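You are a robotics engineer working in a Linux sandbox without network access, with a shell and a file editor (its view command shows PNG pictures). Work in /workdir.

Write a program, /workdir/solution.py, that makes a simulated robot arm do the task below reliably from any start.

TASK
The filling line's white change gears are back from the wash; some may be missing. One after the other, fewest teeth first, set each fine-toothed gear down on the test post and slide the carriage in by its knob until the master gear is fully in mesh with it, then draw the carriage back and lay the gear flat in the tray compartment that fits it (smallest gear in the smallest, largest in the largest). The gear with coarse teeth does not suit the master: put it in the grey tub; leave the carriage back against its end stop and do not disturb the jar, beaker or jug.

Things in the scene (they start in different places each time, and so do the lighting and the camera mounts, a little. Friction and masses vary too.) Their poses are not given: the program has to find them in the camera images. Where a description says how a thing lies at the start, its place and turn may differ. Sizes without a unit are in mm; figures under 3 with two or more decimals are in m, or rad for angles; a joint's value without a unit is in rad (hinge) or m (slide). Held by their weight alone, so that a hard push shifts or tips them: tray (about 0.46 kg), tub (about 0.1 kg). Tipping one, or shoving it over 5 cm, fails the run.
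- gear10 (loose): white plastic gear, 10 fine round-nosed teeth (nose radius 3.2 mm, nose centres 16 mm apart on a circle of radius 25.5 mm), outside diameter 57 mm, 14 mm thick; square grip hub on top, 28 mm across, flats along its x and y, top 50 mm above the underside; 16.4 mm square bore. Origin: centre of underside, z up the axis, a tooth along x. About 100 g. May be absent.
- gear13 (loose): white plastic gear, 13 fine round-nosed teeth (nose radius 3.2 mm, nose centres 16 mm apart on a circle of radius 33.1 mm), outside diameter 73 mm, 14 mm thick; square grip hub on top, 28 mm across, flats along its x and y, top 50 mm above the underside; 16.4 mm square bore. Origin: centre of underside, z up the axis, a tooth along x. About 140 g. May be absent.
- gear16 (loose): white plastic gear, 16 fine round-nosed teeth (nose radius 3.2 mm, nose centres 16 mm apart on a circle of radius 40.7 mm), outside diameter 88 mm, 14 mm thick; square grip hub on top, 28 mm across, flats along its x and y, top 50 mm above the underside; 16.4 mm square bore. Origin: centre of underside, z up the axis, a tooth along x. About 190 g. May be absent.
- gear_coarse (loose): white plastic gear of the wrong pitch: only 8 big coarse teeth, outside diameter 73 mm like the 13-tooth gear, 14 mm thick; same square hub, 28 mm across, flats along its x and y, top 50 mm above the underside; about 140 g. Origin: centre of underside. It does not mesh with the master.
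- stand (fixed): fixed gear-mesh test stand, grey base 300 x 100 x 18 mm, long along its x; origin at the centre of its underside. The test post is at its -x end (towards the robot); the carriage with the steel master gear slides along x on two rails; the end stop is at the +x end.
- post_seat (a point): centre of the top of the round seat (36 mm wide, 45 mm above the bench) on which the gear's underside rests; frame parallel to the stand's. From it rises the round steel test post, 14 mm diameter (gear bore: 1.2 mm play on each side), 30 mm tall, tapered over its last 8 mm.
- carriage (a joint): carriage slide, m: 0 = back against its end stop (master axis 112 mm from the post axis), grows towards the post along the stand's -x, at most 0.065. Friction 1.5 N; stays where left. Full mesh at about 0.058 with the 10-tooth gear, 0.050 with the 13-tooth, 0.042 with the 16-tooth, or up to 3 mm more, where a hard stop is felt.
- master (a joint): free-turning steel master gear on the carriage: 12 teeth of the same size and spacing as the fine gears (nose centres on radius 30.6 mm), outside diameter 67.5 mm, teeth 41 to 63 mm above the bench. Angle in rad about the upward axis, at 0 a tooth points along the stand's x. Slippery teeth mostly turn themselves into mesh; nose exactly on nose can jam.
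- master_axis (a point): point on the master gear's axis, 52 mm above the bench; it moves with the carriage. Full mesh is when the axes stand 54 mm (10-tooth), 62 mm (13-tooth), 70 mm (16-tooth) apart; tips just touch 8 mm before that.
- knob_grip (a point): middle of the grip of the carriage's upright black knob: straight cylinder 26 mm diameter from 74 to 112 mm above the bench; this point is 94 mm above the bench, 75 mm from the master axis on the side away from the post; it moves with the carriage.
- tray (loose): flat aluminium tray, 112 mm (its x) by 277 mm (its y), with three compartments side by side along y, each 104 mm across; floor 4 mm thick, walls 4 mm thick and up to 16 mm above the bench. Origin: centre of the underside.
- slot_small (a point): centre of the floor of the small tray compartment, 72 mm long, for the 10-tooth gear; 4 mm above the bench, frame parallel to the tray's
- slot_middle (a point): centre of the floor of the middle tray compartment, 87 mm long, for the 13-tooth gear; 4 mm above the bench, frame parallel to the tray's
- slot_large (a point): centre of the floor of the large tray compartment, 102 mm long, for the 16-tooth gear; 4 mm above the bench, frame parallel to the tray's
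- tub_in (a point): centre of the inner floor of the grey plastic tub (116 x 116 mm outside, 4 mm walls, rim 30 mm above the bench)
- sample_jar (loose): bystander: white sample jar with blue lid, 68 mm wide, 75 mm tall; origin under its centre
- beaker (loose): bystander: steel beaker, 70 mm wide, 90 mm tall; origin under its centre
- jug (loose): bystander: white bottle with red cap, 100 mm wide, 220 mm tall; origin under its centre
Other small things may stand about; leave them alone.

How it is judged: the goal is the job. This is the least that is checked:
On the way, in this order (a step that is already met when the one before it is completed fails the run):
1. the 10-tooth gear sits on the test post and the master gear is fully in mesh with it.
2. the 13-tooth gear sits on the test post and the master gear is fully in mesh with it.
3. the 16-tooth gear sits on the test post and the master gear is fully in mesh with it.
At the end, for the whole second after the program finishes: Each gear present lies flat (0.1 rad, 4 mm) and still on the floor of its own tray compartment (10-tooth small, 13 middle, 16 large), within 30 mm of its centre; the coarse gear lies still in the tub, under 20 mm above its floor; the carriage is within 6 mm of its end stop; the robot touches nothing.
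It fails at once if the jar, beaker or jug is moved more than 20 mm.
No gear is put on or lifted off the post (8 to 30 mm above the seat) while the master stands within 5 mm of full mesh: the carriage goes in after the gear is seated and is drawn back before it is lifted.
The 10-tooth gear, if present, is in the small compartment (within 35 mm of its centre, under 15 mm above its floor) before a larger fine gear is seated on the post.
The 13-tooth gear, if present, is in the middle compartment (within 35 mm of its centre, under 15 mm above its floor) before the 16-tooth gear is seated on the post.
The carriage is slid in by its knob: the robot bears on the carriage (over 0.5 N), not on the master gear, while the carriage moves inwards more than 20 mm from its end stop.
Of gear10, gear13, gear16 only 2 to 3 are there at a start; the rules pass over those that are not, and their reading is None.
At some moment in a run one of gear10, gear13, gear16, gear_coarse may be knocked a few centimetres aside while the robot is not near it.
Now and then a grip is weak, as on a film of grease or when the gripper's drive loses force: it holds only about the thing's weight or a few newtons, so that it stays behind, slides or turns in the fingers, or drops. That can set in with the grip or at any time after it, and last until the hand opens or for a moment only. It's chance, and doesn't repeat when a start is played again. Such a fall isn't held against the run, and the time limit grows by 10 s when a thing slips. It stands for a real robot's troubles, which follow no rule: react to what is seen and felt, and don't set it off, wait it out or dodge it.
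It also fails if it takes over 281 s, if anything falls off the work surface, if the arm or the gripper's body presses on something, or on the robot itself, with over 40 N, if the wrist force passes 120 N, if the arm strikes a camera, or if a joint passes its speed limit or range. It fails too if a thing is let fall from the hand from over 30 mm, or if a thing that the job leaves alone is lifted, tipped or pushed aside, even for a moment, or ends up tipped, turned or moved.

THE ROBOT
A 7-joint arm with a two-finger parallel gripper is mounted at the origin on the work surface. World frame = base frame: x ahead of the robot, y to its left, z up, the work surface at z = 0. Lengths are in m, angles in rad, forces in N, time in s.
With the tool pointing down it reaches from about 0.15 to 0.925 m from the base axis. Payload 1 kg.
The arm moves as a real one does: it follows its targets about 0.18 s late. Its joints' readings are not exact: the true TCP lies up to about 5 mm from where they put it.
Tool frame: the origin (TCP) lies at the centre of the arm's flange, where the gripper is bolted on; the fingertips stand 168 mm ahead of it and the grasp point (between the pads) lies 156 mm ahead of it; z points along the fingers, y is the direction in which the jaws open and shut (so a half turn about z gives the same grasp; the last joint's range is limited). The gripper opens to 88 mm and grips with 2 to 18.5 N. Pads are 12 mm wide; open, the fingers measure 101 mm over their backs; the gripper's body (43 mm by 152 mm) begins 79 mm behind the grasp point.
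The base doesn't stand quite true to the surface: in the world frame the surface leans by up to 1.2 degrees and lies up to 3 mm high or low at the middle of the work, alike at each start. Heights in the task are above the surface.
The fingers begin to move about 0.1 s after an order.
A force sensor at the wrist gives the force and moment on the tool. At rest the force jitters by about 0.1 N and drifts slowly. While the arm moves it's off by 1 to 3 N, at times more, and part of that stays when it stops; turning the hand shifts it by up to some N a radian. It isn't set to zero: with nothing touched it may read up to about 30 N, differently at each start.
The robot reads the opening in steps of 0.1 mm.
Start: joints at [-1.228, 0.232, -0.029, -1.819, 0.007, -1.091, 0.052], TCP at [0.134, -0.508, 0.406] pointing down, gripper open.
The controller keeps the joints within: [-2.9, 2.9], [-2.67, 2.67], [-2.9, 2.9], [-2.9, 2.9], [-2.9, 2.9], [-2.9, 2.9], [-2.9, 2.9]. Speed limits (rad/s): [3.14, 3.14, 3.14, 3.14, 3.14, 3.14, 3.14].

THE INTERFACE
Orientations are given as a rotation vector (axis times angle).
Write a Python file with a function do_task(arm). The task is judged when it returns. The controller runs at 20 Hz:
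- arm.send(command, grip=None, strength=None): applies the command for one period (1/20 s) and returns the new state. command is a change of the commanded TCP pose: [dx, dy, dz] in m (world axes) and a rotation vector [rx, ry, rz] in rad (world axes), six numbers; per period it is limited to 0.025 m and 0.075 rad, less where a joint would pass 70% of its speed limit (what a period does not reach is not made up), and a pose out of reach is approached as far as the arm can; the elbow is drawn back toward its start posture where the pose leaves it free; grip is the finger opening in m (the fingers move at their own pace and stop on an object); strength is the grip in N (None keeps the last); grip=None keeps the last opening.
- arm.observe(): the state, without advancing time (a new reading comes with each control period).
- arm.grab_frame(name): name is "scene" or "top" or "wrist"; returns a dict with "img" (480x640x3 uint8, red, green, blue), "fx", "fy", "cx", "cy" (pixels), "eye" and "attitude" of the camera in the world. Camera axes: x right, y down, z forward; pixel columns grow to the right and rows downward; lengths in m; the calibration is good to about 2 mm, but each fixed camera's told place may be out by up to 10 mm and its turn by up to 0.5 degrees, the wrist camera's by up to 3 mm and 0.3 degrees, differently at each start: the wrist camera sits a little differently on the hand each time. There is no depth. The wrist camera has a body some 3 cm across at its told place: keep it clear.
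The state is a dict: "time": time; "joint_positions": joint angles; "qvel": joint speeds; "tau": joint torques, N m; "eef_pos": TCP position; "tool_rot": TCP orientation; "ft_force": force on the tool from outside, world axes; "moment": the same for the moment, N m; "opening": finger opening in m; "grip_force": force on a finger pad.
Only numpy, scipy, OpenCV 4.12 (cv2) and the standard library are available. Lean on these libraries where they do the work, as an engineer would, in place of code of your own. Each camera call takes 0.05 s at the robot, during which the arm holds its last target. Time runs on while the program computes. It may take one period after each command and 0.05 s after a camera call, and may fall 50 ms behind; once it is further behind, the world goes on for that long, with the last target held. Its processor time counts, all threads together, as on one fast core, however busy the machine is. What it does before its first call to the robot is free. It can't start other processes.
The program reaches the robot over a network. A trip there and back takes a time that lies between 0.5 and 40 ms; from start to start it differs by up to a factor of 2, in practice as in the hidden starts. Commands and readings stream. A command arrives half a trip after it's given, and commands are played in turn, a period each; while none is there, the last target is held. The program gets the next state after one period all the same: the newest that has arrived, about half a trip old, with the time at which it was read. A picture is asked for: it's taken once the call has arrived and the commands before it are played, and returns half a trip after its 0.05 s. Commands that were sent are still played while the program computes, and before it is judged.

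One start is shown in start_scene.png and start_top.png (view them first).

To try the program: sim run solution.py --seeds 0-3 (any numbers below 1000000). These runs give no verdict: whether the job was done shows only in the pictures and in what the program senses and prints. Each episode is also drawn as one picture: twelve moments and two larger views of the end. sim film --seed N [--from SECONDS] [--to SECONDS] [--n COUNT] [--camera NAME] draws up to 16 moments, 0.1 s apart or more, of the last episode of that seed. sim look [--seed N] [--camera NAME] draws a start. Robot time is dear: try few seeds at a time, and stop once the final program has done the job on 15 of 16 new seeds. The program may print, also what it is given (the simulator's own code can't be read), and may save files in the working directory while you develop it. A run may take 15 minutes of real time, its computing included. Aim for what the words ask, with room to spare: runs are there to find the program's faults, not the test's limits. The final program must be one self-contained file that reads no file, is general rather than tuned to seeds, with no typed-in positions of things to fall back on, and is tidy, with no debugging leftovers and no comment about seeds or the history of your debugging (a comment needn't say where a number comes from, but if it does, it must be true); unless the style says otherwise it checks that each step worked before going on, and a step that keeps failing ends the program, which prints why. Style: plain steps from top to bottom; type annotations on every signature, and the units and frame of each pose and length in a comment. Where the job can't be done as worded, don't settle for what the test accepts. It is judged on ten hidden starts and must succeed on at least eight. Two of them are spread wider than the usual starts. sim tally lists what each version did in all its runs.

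View /workdir/start_scene.png

View /workdir/start_top.png

```bash
cd /workdir; ls -la; sim --help; sim run --help; sim look --help; sim film --help; nproc; python3 -c "import cv2,scipy,numpy,sys;print(cv2.__version__,scipy.__version__,numpy.__version__,sys.version)"
```

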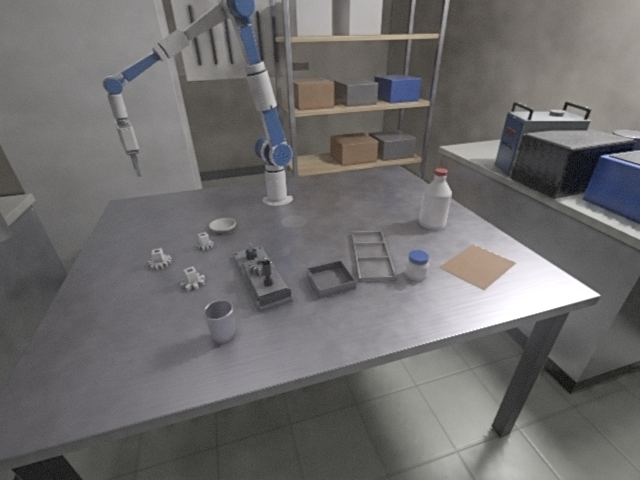

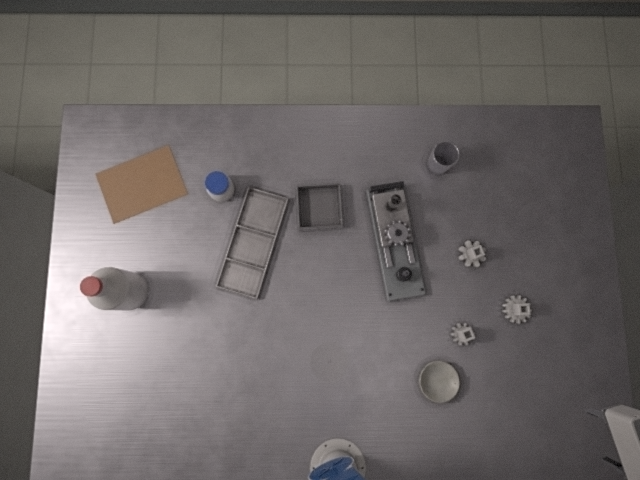

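```text
total 768
drwxr-xr-x  3 agent agent   4096 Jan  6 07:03 .
drwxr-xr-x 23 root  root    4096 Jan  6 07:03 ..
drwxr-xr-x  2 agent agent   4096 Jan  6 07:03 pics
-rw-r--r--  1 agent agent 396194 Jan  1  1970 start_scene.png
-rw-r--r--  1 agent agent 375106 Jan  1  1970 start_top.png
usage: sim [-h] {run,look,film,tally} ...

positional arguments:
  {run,look,film,tally}

options:
  -h, --help            show this help message and exit
usage: sim run [-h] [--seeds SEEDS] [--film] program

positional arguments:
  program

options:
  -h, --help     show this help message and exit
  --seeds SEEDS
  --film
usage: sim look [-h] [--seed SEED] [--camera CAMERA]

options:
  -h, --help       show this help message and exit
  --seed SEED
  --camera CAMERA
usage: sim film [-h] [--seed SEED] [--from START] [--to STOP] [--n N]
                [--camera CAMERA]

options:
  -h, --help       show this help message and exit
  --seed SEED
  --from START
  --to STOP
  --n N
  --camera CAMERA
4
4.12.0 1.16.1 2.3.5 3.13.15 (main, Aug  5 2026, 12:25:43) [GCC 15.3.0]
```

```bash
cd /workdir; sim look --seed 1; sim look --seed 1 --camera wrist; sim look --seed 2 --camera top; ls pics; sim tally
```

```text
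picture: /workdir/pics/look_1.png
picture: /workdir/pics/look_2.png
picture: /workdir/pics/look_3.png
look_1.png
look_2.png
look_3.png
no runs yet
```

View /workdir/pics/look_1.png

View /workdir/pics/look_2.png

View /workdir/pics/look_3.png

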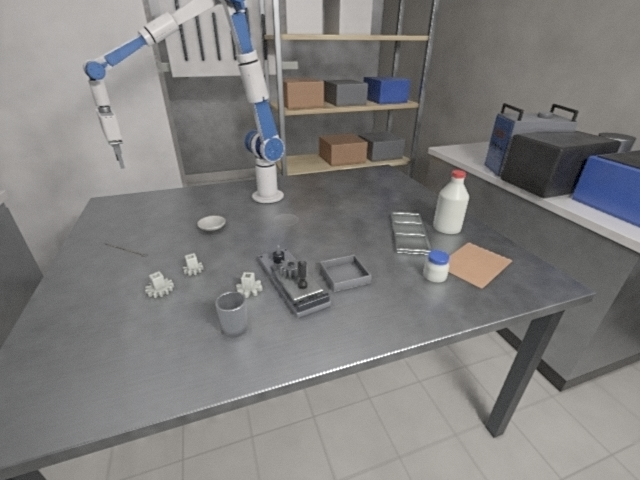

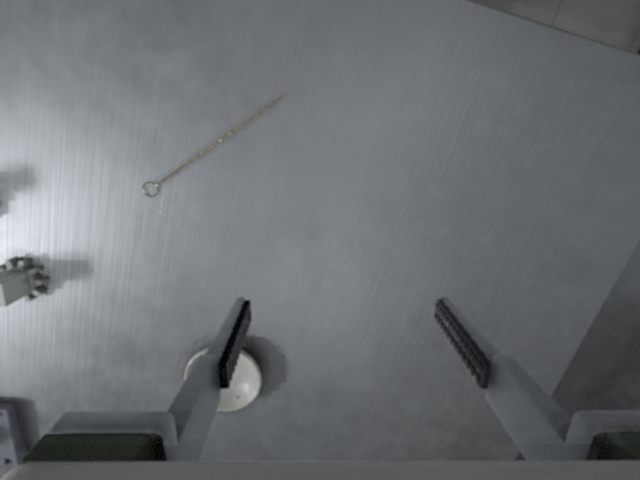

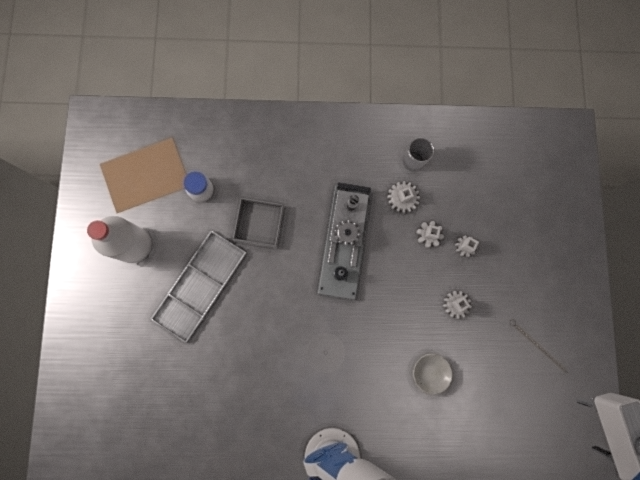

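```bash
cd /workdir; mkdir -p data; cat > probe0.py <<'E'
import pickle, os, glob, numpy as np
def do_task(arm):
    s=arm.observe()
    fr={n:arm.grab_frame(n) for n in ("top","scene","wrist")}
    fr['top2']=arm.grab_frame('top')
    k=len(glob.glob('data/s_*.pkl'))
    import time
    pickle.dump((s,fr),open(f'data/s_{time.time_ns()}.pkl','wb'))
    print(s)
    for n,f in fr.items(): print(n,{k:v for k,v in f.items() if k!='img'})
E
time sim run probe0.py --seeds 0-1; ls data pics
```

```text
seed 0: ran (1.66 s)
  peaks (forces smoothed over 0.04 s; joint_speed as a share of its limit): {'wrist_N': 0.01, 'joint_speed': 0.0}
  printed:
    {'time': 0.0, 'joint_positions': array([-1.22849783,  0.23215814, -0.02862502, -1.82031911,  0.0075955 ,
           -1.09104897,  0.05210389]), 'qvel': array([-8.63665074e-04, -4.29228195e-04, -6.44129064e-04, -4.21936206e-05,
            4.46036998e-04,  1.20734214e-03,  4.22683875e-04]), 'tau': array([ -0.06884096, -10.81475614,  -0.37621339,   5.87506763,
            -0.22675251,   0.0314071 ,   0.01591757]), 'eef_pos': array([ 0.1343616 , -0.50730059,  0.40528077]), 'tool_rot': array([-2.48862057e+00,  1.91548424e+00,  2.23534595e-03]), 'ft_force': array([  3.21967073,   6.15299897, -10.30402698]), 'moment': array([ 0.2111913 , -0.01140689,  0.05802784]), 'grip_force': 0.0, 'opening': 0.088128}
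    top {'fx': 462.31722542759786, 'fy': 462.31722542759786, 'cx': 317.29241330284674, 'cy': 237.69378575463742, 'eye': array([0.3561396 , 0.0414572 , 1.20759234]), 'attitude': array([-2.12139537,  2.143852  , -0.17437277])}
    scene {'fx': 335.71433473628724, 'fy': 335.71433473628724, 'cx': 321.02323734658313, 'cy': 237.31533756721583, 'eye': array([ 1.38609997, -0.21857003,  0.64685708]), 'attitude': array([-1.78791014, -1.3190059 ,  0.71243686])}
    wrist {'fx': 338.9776995312093, 'fy': 338.9776995312093, 'cx': 313.204337802926, 'cy': 238.39040934198448, 'eye': array([ 0.17042142, -0.58043631,  0.3842059 ]), 'attitude': array([ 0.3961879 , -3.04243936, -0.4647209 ])}
    top2 {'fx': 462.31722542759786, 'fy': 462.31722542759786, 'cx': 317.29241330284674, 'cy': 237.69378575463742, 'eye': array([0.3561396 , 0.0414572 , 1.20759234]), 'attitude': array([-2.12139537,  2.143852  , -0.17437277])}
seed 1: ran (1.66 s)
  peaks (forces smoothed over 0.04 s; joint_speed as a share of its limit): {'wrist_N': 0.01, 'joint_speed': 0.0}
  printed:
    {'time': 0.0, 'joint_positions': array([-1.2284954 ,  0.23216037, -0.02862841, -1.82032153,  0.00759618,
           -1.09104254,  0.05209908]), 'qvel': array([-7.28257180e-04, -8.53406262e-05,  1.12252990e-03,  7.58872840e-04,
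            5.62272047e-04,  5.04469457e-04,  6.87972621e-04]), 'tau': array([ -0.06652067, -10.79749099,  -0.36791341,   5.89561986,
            -0.21137293,   0.03803812,   0.01564725]), 'eef_pos': array([ 0.13436139, -0.50730077,  0.40527868]), 'tool_rot': array([-2.48862499e+00,  1.91548051e+00,  2.23322710e-03]), 'ft_force': array([ 0.9065563 , -5.89093642, -2.65771001]), 'moment': array([ 0.01652055, -0.01077714,  0.01947888]), 'grip_force': 0.0, 'opening': 0.088128}
    top {'fx': 462.31722542759786, 'fy': 462.31722542759786, 'cx': 317.29241330284674, 'cy': 237.69378575463742, 'eye': array([0.33365211, 0.0534322 , 1.22550486]), 'attitude': array([-2.10215994,  2.14650282, -0.17525878])}
    scene {'fx': 335.71433473628724, 'fy': 335.71433473628724, 'cx': 321.02323734658313, 'cy': 237.31533756721583, 'eye': array([ 1.39070498, -0.23856162,  0.60453962]), 'attitude': array([-1.77719309, -1.27828692,  0.70955221])}
    wrist {'fx': 338.9776995312093, 'fy': 338.9776995312093, 'cx': 313.204337802926, 'cy': 238.39040934198448, 'eye': array([ 0.17042404, -0.58043595,  0.38420705]), 'attitude': array([ 0.3961879 , -3.04243936, -0.4647209 ])}
    top2 {'fx': 462.31722542759786, 'fy': 462.31722542759786, 'cx': 317.29241330284674, 'cy': 237.69378575463742, 'eye': array([0.33365211, 0.0534322 , 1.22550486]), 'attitude': array([-2.10215994,  2.14650282, -0.17525878])}
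2 run
data:
s_1799219056598355911.pkl
s_1799219057728241906.pkl

pics:
look_1.png
look_2.png
look_3.png

real	0m6.398s
user	0m0.041s
sys	0m0.011s
```

```bash
cd /workdir; cat > t.py <<'E'
import pickle,glob,numpy as np
from scipy.spatial.transform import Rotation as R
np.set_printoptions(precision=4,suppress=True)
s,fr=pickle.load(open(sorted(glob.glob('data/s_*'))[0],'rb'))
Rt=R.from_rotvec(s['tool_rot']).as_matrix(); w=fr['wrist']
print(Rt); print(Rt.T@(w['eye']-s['eef_pos'])); print(Rt.T@R.from_rotvec(w['attitude']).as_matrix())
print((fr['top']['img'].astype(float)-fr['top2']['img']).std())
E
python3 t.py; for s in 3 4 5 6 7 8 9 10 11 12 13 14; do sim look --seed $s --camera top; done; python3 -c "
import cv2,numpy as np
ims=[cv2.imread(f'pics/look_{i}.png')[70:430] for i in range(4,16)]
cv2.imwrite('m.png',np.vstack([np.hstack(ims[i*3:i*3+3]) for i in range(4)]))"
```

View /workdir/m.png

```text
[[ 0.2559 -0.9667 -0.0004]
 [-0.9667 -0.2559  0.0018]
 [-0.0018 -0.0001 -1.    ]]
[ 0.08   -0.0161  0.0209]
[[ 0.0001 -0.955  -0.2967]
 [ 1.      0.0002 -0.0004]
 [ 0.0005 -0.2967  0.955 ]]
3.1193063449636402
picture: /workdir/pics/look_4.png
picture: /workdir/pics/look_5.png
picture: /workdir/pics/look_6.png
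picture: /workdir/pics/look_7.png
picture: /workdir/pics/look_8.png
picture: /workdir/pics/look_9.png
picture: /workdir/pics/look_10.png
picture: /workdir/pics/look_11.png
picture: /workdir/pics/look_12.png
picture: /workdir/pics/look_13.png
picture: /workdir/pics/look_14.png
picture: /workdir/pics/look_15.png
```

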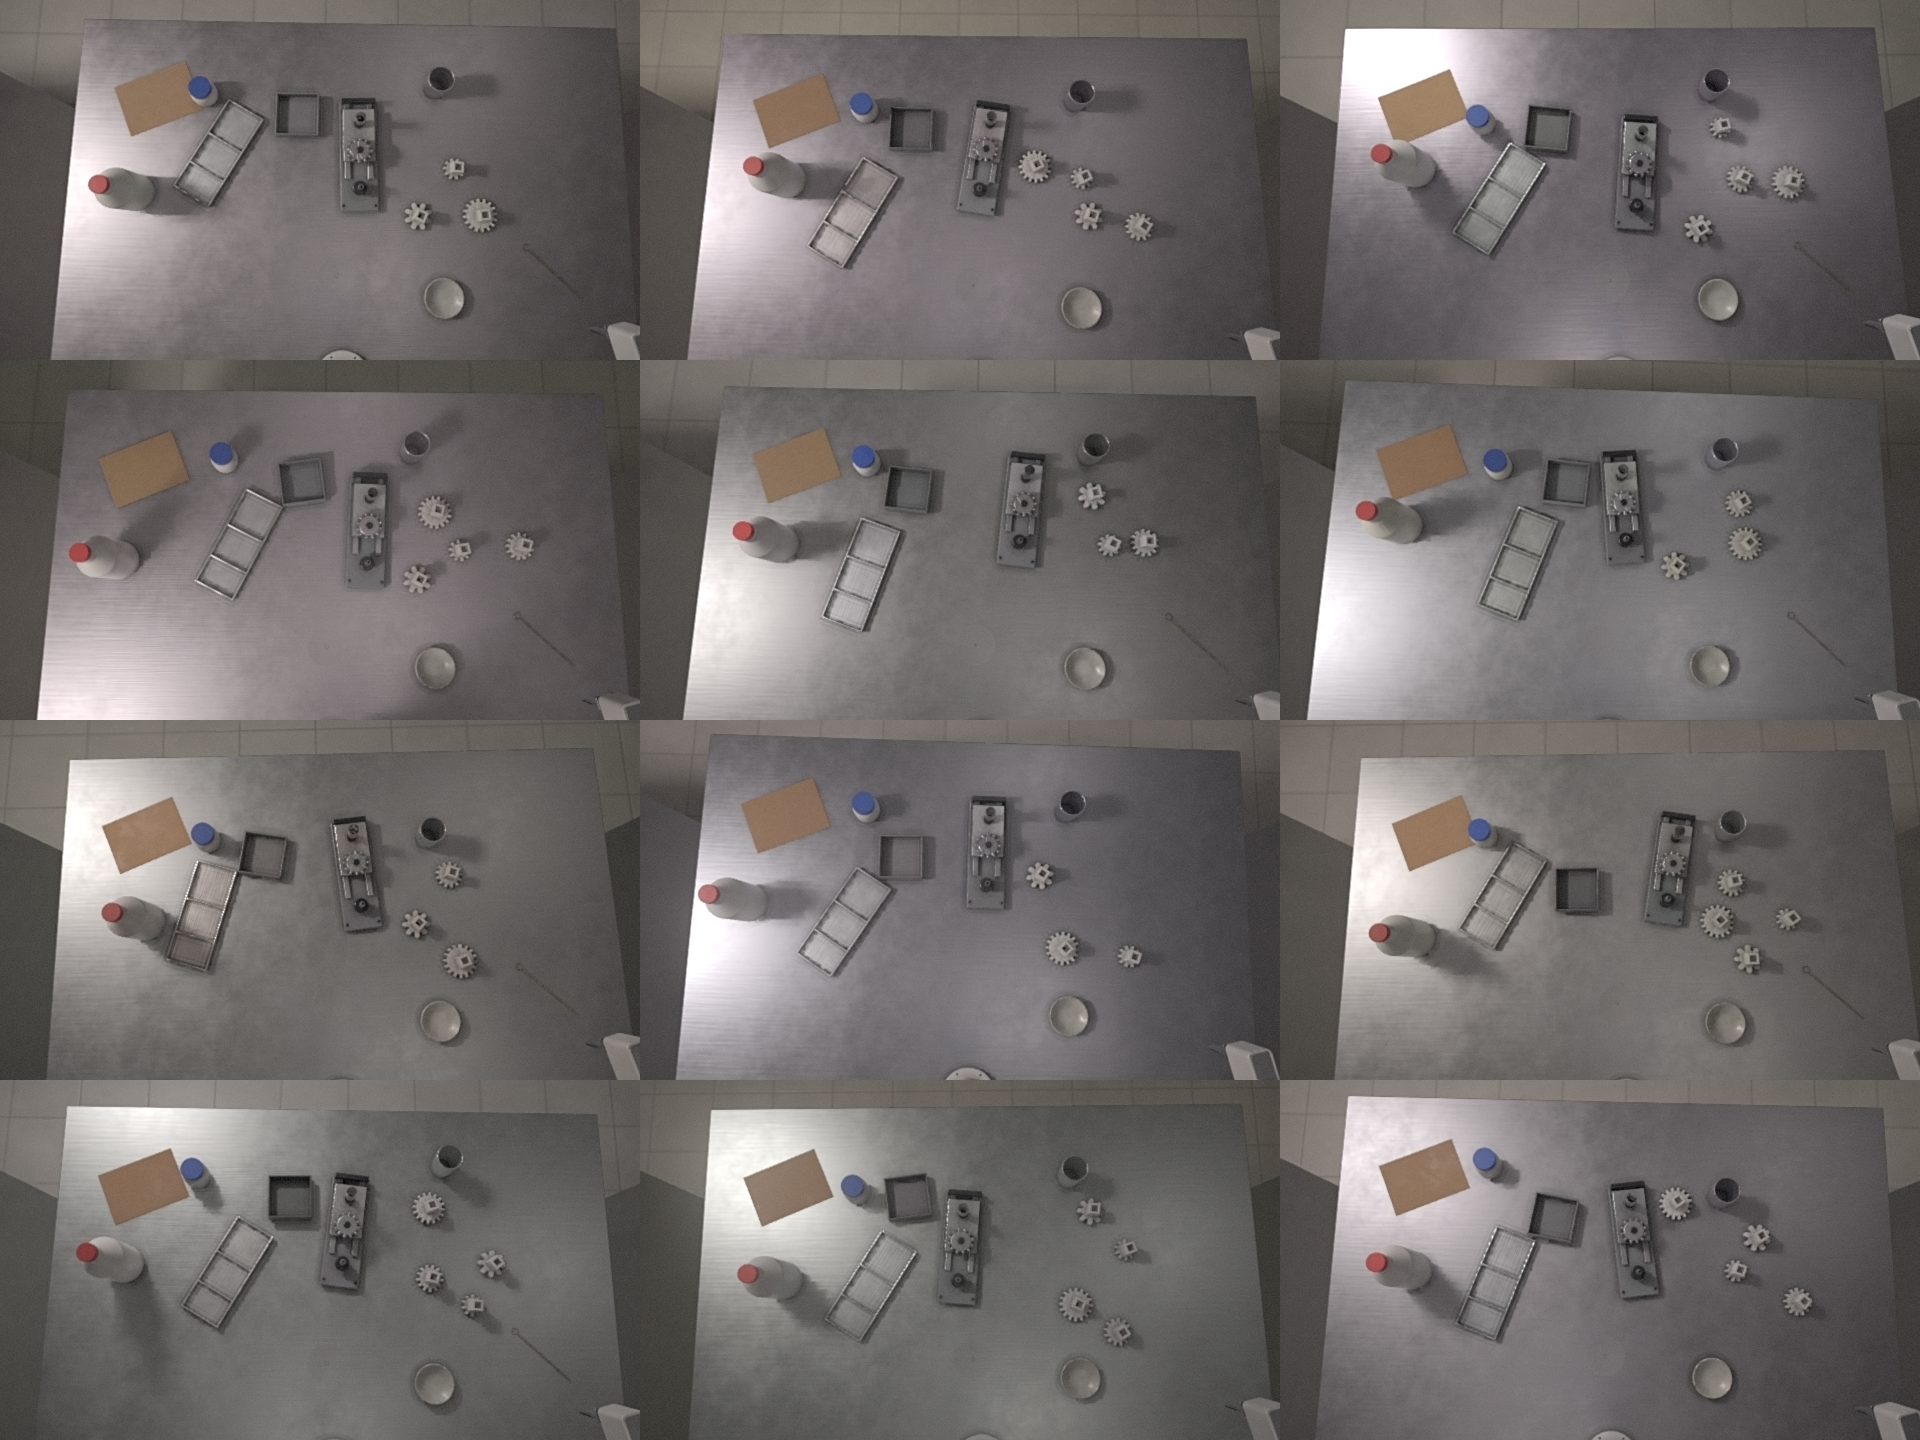

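```bash
cd /workdir; rm data/*; cat > probe0.py <<'E'
import pickle, time, numpy as np
def do_task(arm):
    s=arm.observe()
    fr={n:arm.grab_frame(n) for n in ("top","scene","wrist")}
    fr['top2']=arm.grab_frame('top')
    name=f'data/s_{time.time_ns()}.pkl'
    pickle.dump((s,fr),open(name,'wb'))
    print(name)
E
sim run probe0.py --seeds 0-23 > log0.txt; python3 - <<'E'
import re,os
t=open('log0.txt').read()
for s,n in re.findall(r'seed (\d+):.*?(data/s_\d+.pkl)',t,re.S): os.rename(n,f'data/top_{int(s):03d}.pkl')
E
ls data
cat > probe1.py <<'E'
import pickle, time, numpy as np
from scipy.spatial.transform import Rotation as R
def rot(yaw): return R.from_euler('z',yaw)*R.from_euler('x',np.pi)
def do_task(arm):
    s=arm.observe(); P=[s['eef_pos'].copy(),R.from_rotvec(s['tool_rot'])]; log=[]; out=[]
    def go(p,yaw,grip=None):
        p=np.array(p)+[0,0,.156]; d=p-P[0]; r=(rot(yaw)*P[1].inv()).as_rotvec()
        n=int(max(np.linalg.norm(d)/.02,np.linalg.norm(r)/.06)*1.6)+6
        u=np.diff((1-np.cos(np.linspace(0,np.pi,n+1)))/2)
        for k in list(u)+[0]*12:
            s=arm.send(np.r_[d*k,r*k],grip); log.append(s)
        P[0]=p;P[1]=rot(yaw)
        print(round(s['time'],2),np.round((s['eef_pos']-p)*1e3,2),np.round((R.from_rotvec(s['tool_rot'])*P[1].inv()).as_rotvec(),4),s['joint_positions'].round(2),s['ft_force'].round(1))
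        out.append((s,arm.grab_frame('wrist')))
    go([.45,-.33,.25],0)
    go([.42,-.33,.12],0,.05)
    go([.47,-.15,.25],0)
    go([.47,-.16,.15],0)
    go([.47,-.16,.15],np.pi/2)
    go([.47,-.16,.15],0,0.028)
    go([.47,-.16,.15],-np.pi/2,0)
    go([.55,-.17,.15],-np.pi/2,.088)
    go([.6,.03,.2],0)
    go([.55,.2,.25],0)
    pickle.dump((out,log),open('data/w0.pkl','wb'))
E
sim run probe1.py --seeds 0;python3 -c "
import cv2,numpy as np,pickle
o,l=pickle.load(open('data/w0.pkl','rb'))
ims=[f['img'][...,::-1] for s,f in o]+[o[0][1]['img']*0]*2
cv2.imwrite('m.png',np.vstack([np.hstack(ims[i*3:i*3+3]) for i in range(4)]))"
```

View /workdir/m.png

```text
top_000.pkl
top_001.pkl
top_002.pkl
top_003.pkl
top_004.pkl
top_005.pkl
top_006.pkl
top_007.pkl
top_008.pkl
top_009.pkl
top_010.pkl
top_011.pkl
top_012.pkl
top_013.pkl
top_014.pkl
top_015.pkl
top_016.pkl
top_017.pkl
top_018.pkl
top_019.pkl
top_020.pkl
top_021.pkl
top_022.pkl
top_023.pkl
seed 0: ran (23.95 s)
  peaks (forces smoothed over 0.04 s; joint_speed as a share of its limit): {'wrist_N': 0.45, 'joint_speed': 0.32}
  printed:
    2.58 [-0.11 -0.3   0.74] [-0.0002 -0.0018 -0.0001] [-0.75  0.26  0.22 -1.78 -0.06 -1.11 -0.52] [  1.8   5.7 -10.5]
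    4.08 [-0.1  -0.06  0.84] [-0.0001 -0.0018  0.0002] [-0.69  0.38  0.1  -1.95 -0.05 -0.81 -0.56] [  1.8   5.4 -10.3]
    5.98 [-0.34 -0.3   1.3 ] [-0.0004 -0.0029 -0.0008] [-0.34  0.16  0.1  -1.91 -0.02 -1.08 -0.23] [  1.9   5.6 -10.3]
    7.38 [-0.02 -0.17  0.99] [-0.0003 -0.0022  0.0002] [-0.3   0.29  0.04 -2.   -0.01 -0.85 -0.25] [  2.1   5.6 -10.4]
    10.42 [-0.2  -0.14  1.39] [ 0.0013 -0.0013  0.    ] [-0.39  0.27  0.14 -2.02 -0.05 -0.85 -1.79] [  2.4   3.9 -10.1]
    13.46 [ 0.32 -0.29  0.64] [-0.0001 -0.0013 -0.    ] [-0.14  0.32 -0.15 -1.97  0.06 -0.85 -0.32] [  1.7   5.6 -10.2]
    16.51 [ 0.13 -0.25  0.79] [-0.0018  0.0002  0.0001] [-0.04  0.34 -0.27 -1.96  0.11 -0.86  1.2 ] [  3.4   6.3 -10.3]
    17.81 [ 0.15 -0.25 -0.01] [-0.0017  0.0014  0.    ] [-0.13  0.45 -0.15 -1.78  0.08 -0.92  1.26] [  3.2   6.1 -10.5]
    20.85 [-0.04 -0.15  0.7 ] [-0.0001 -0.0017  0.0002] [-0.03  0.38  0.17 -1.73 -0.07 -1.04  0.17] [  2.    5.5 -10.3]
    22.54 [-0.17 -0.68  1.59] [ 0.0003 -0.0032 -0.001 ] [ 0.28  0.31  0.15 -1.7  -0.05 -1.13  0.45] [  2.    5.6 -10.4]
seed 0 drawn, picture: /workdir/pics/film_27_0.png
1 run
```

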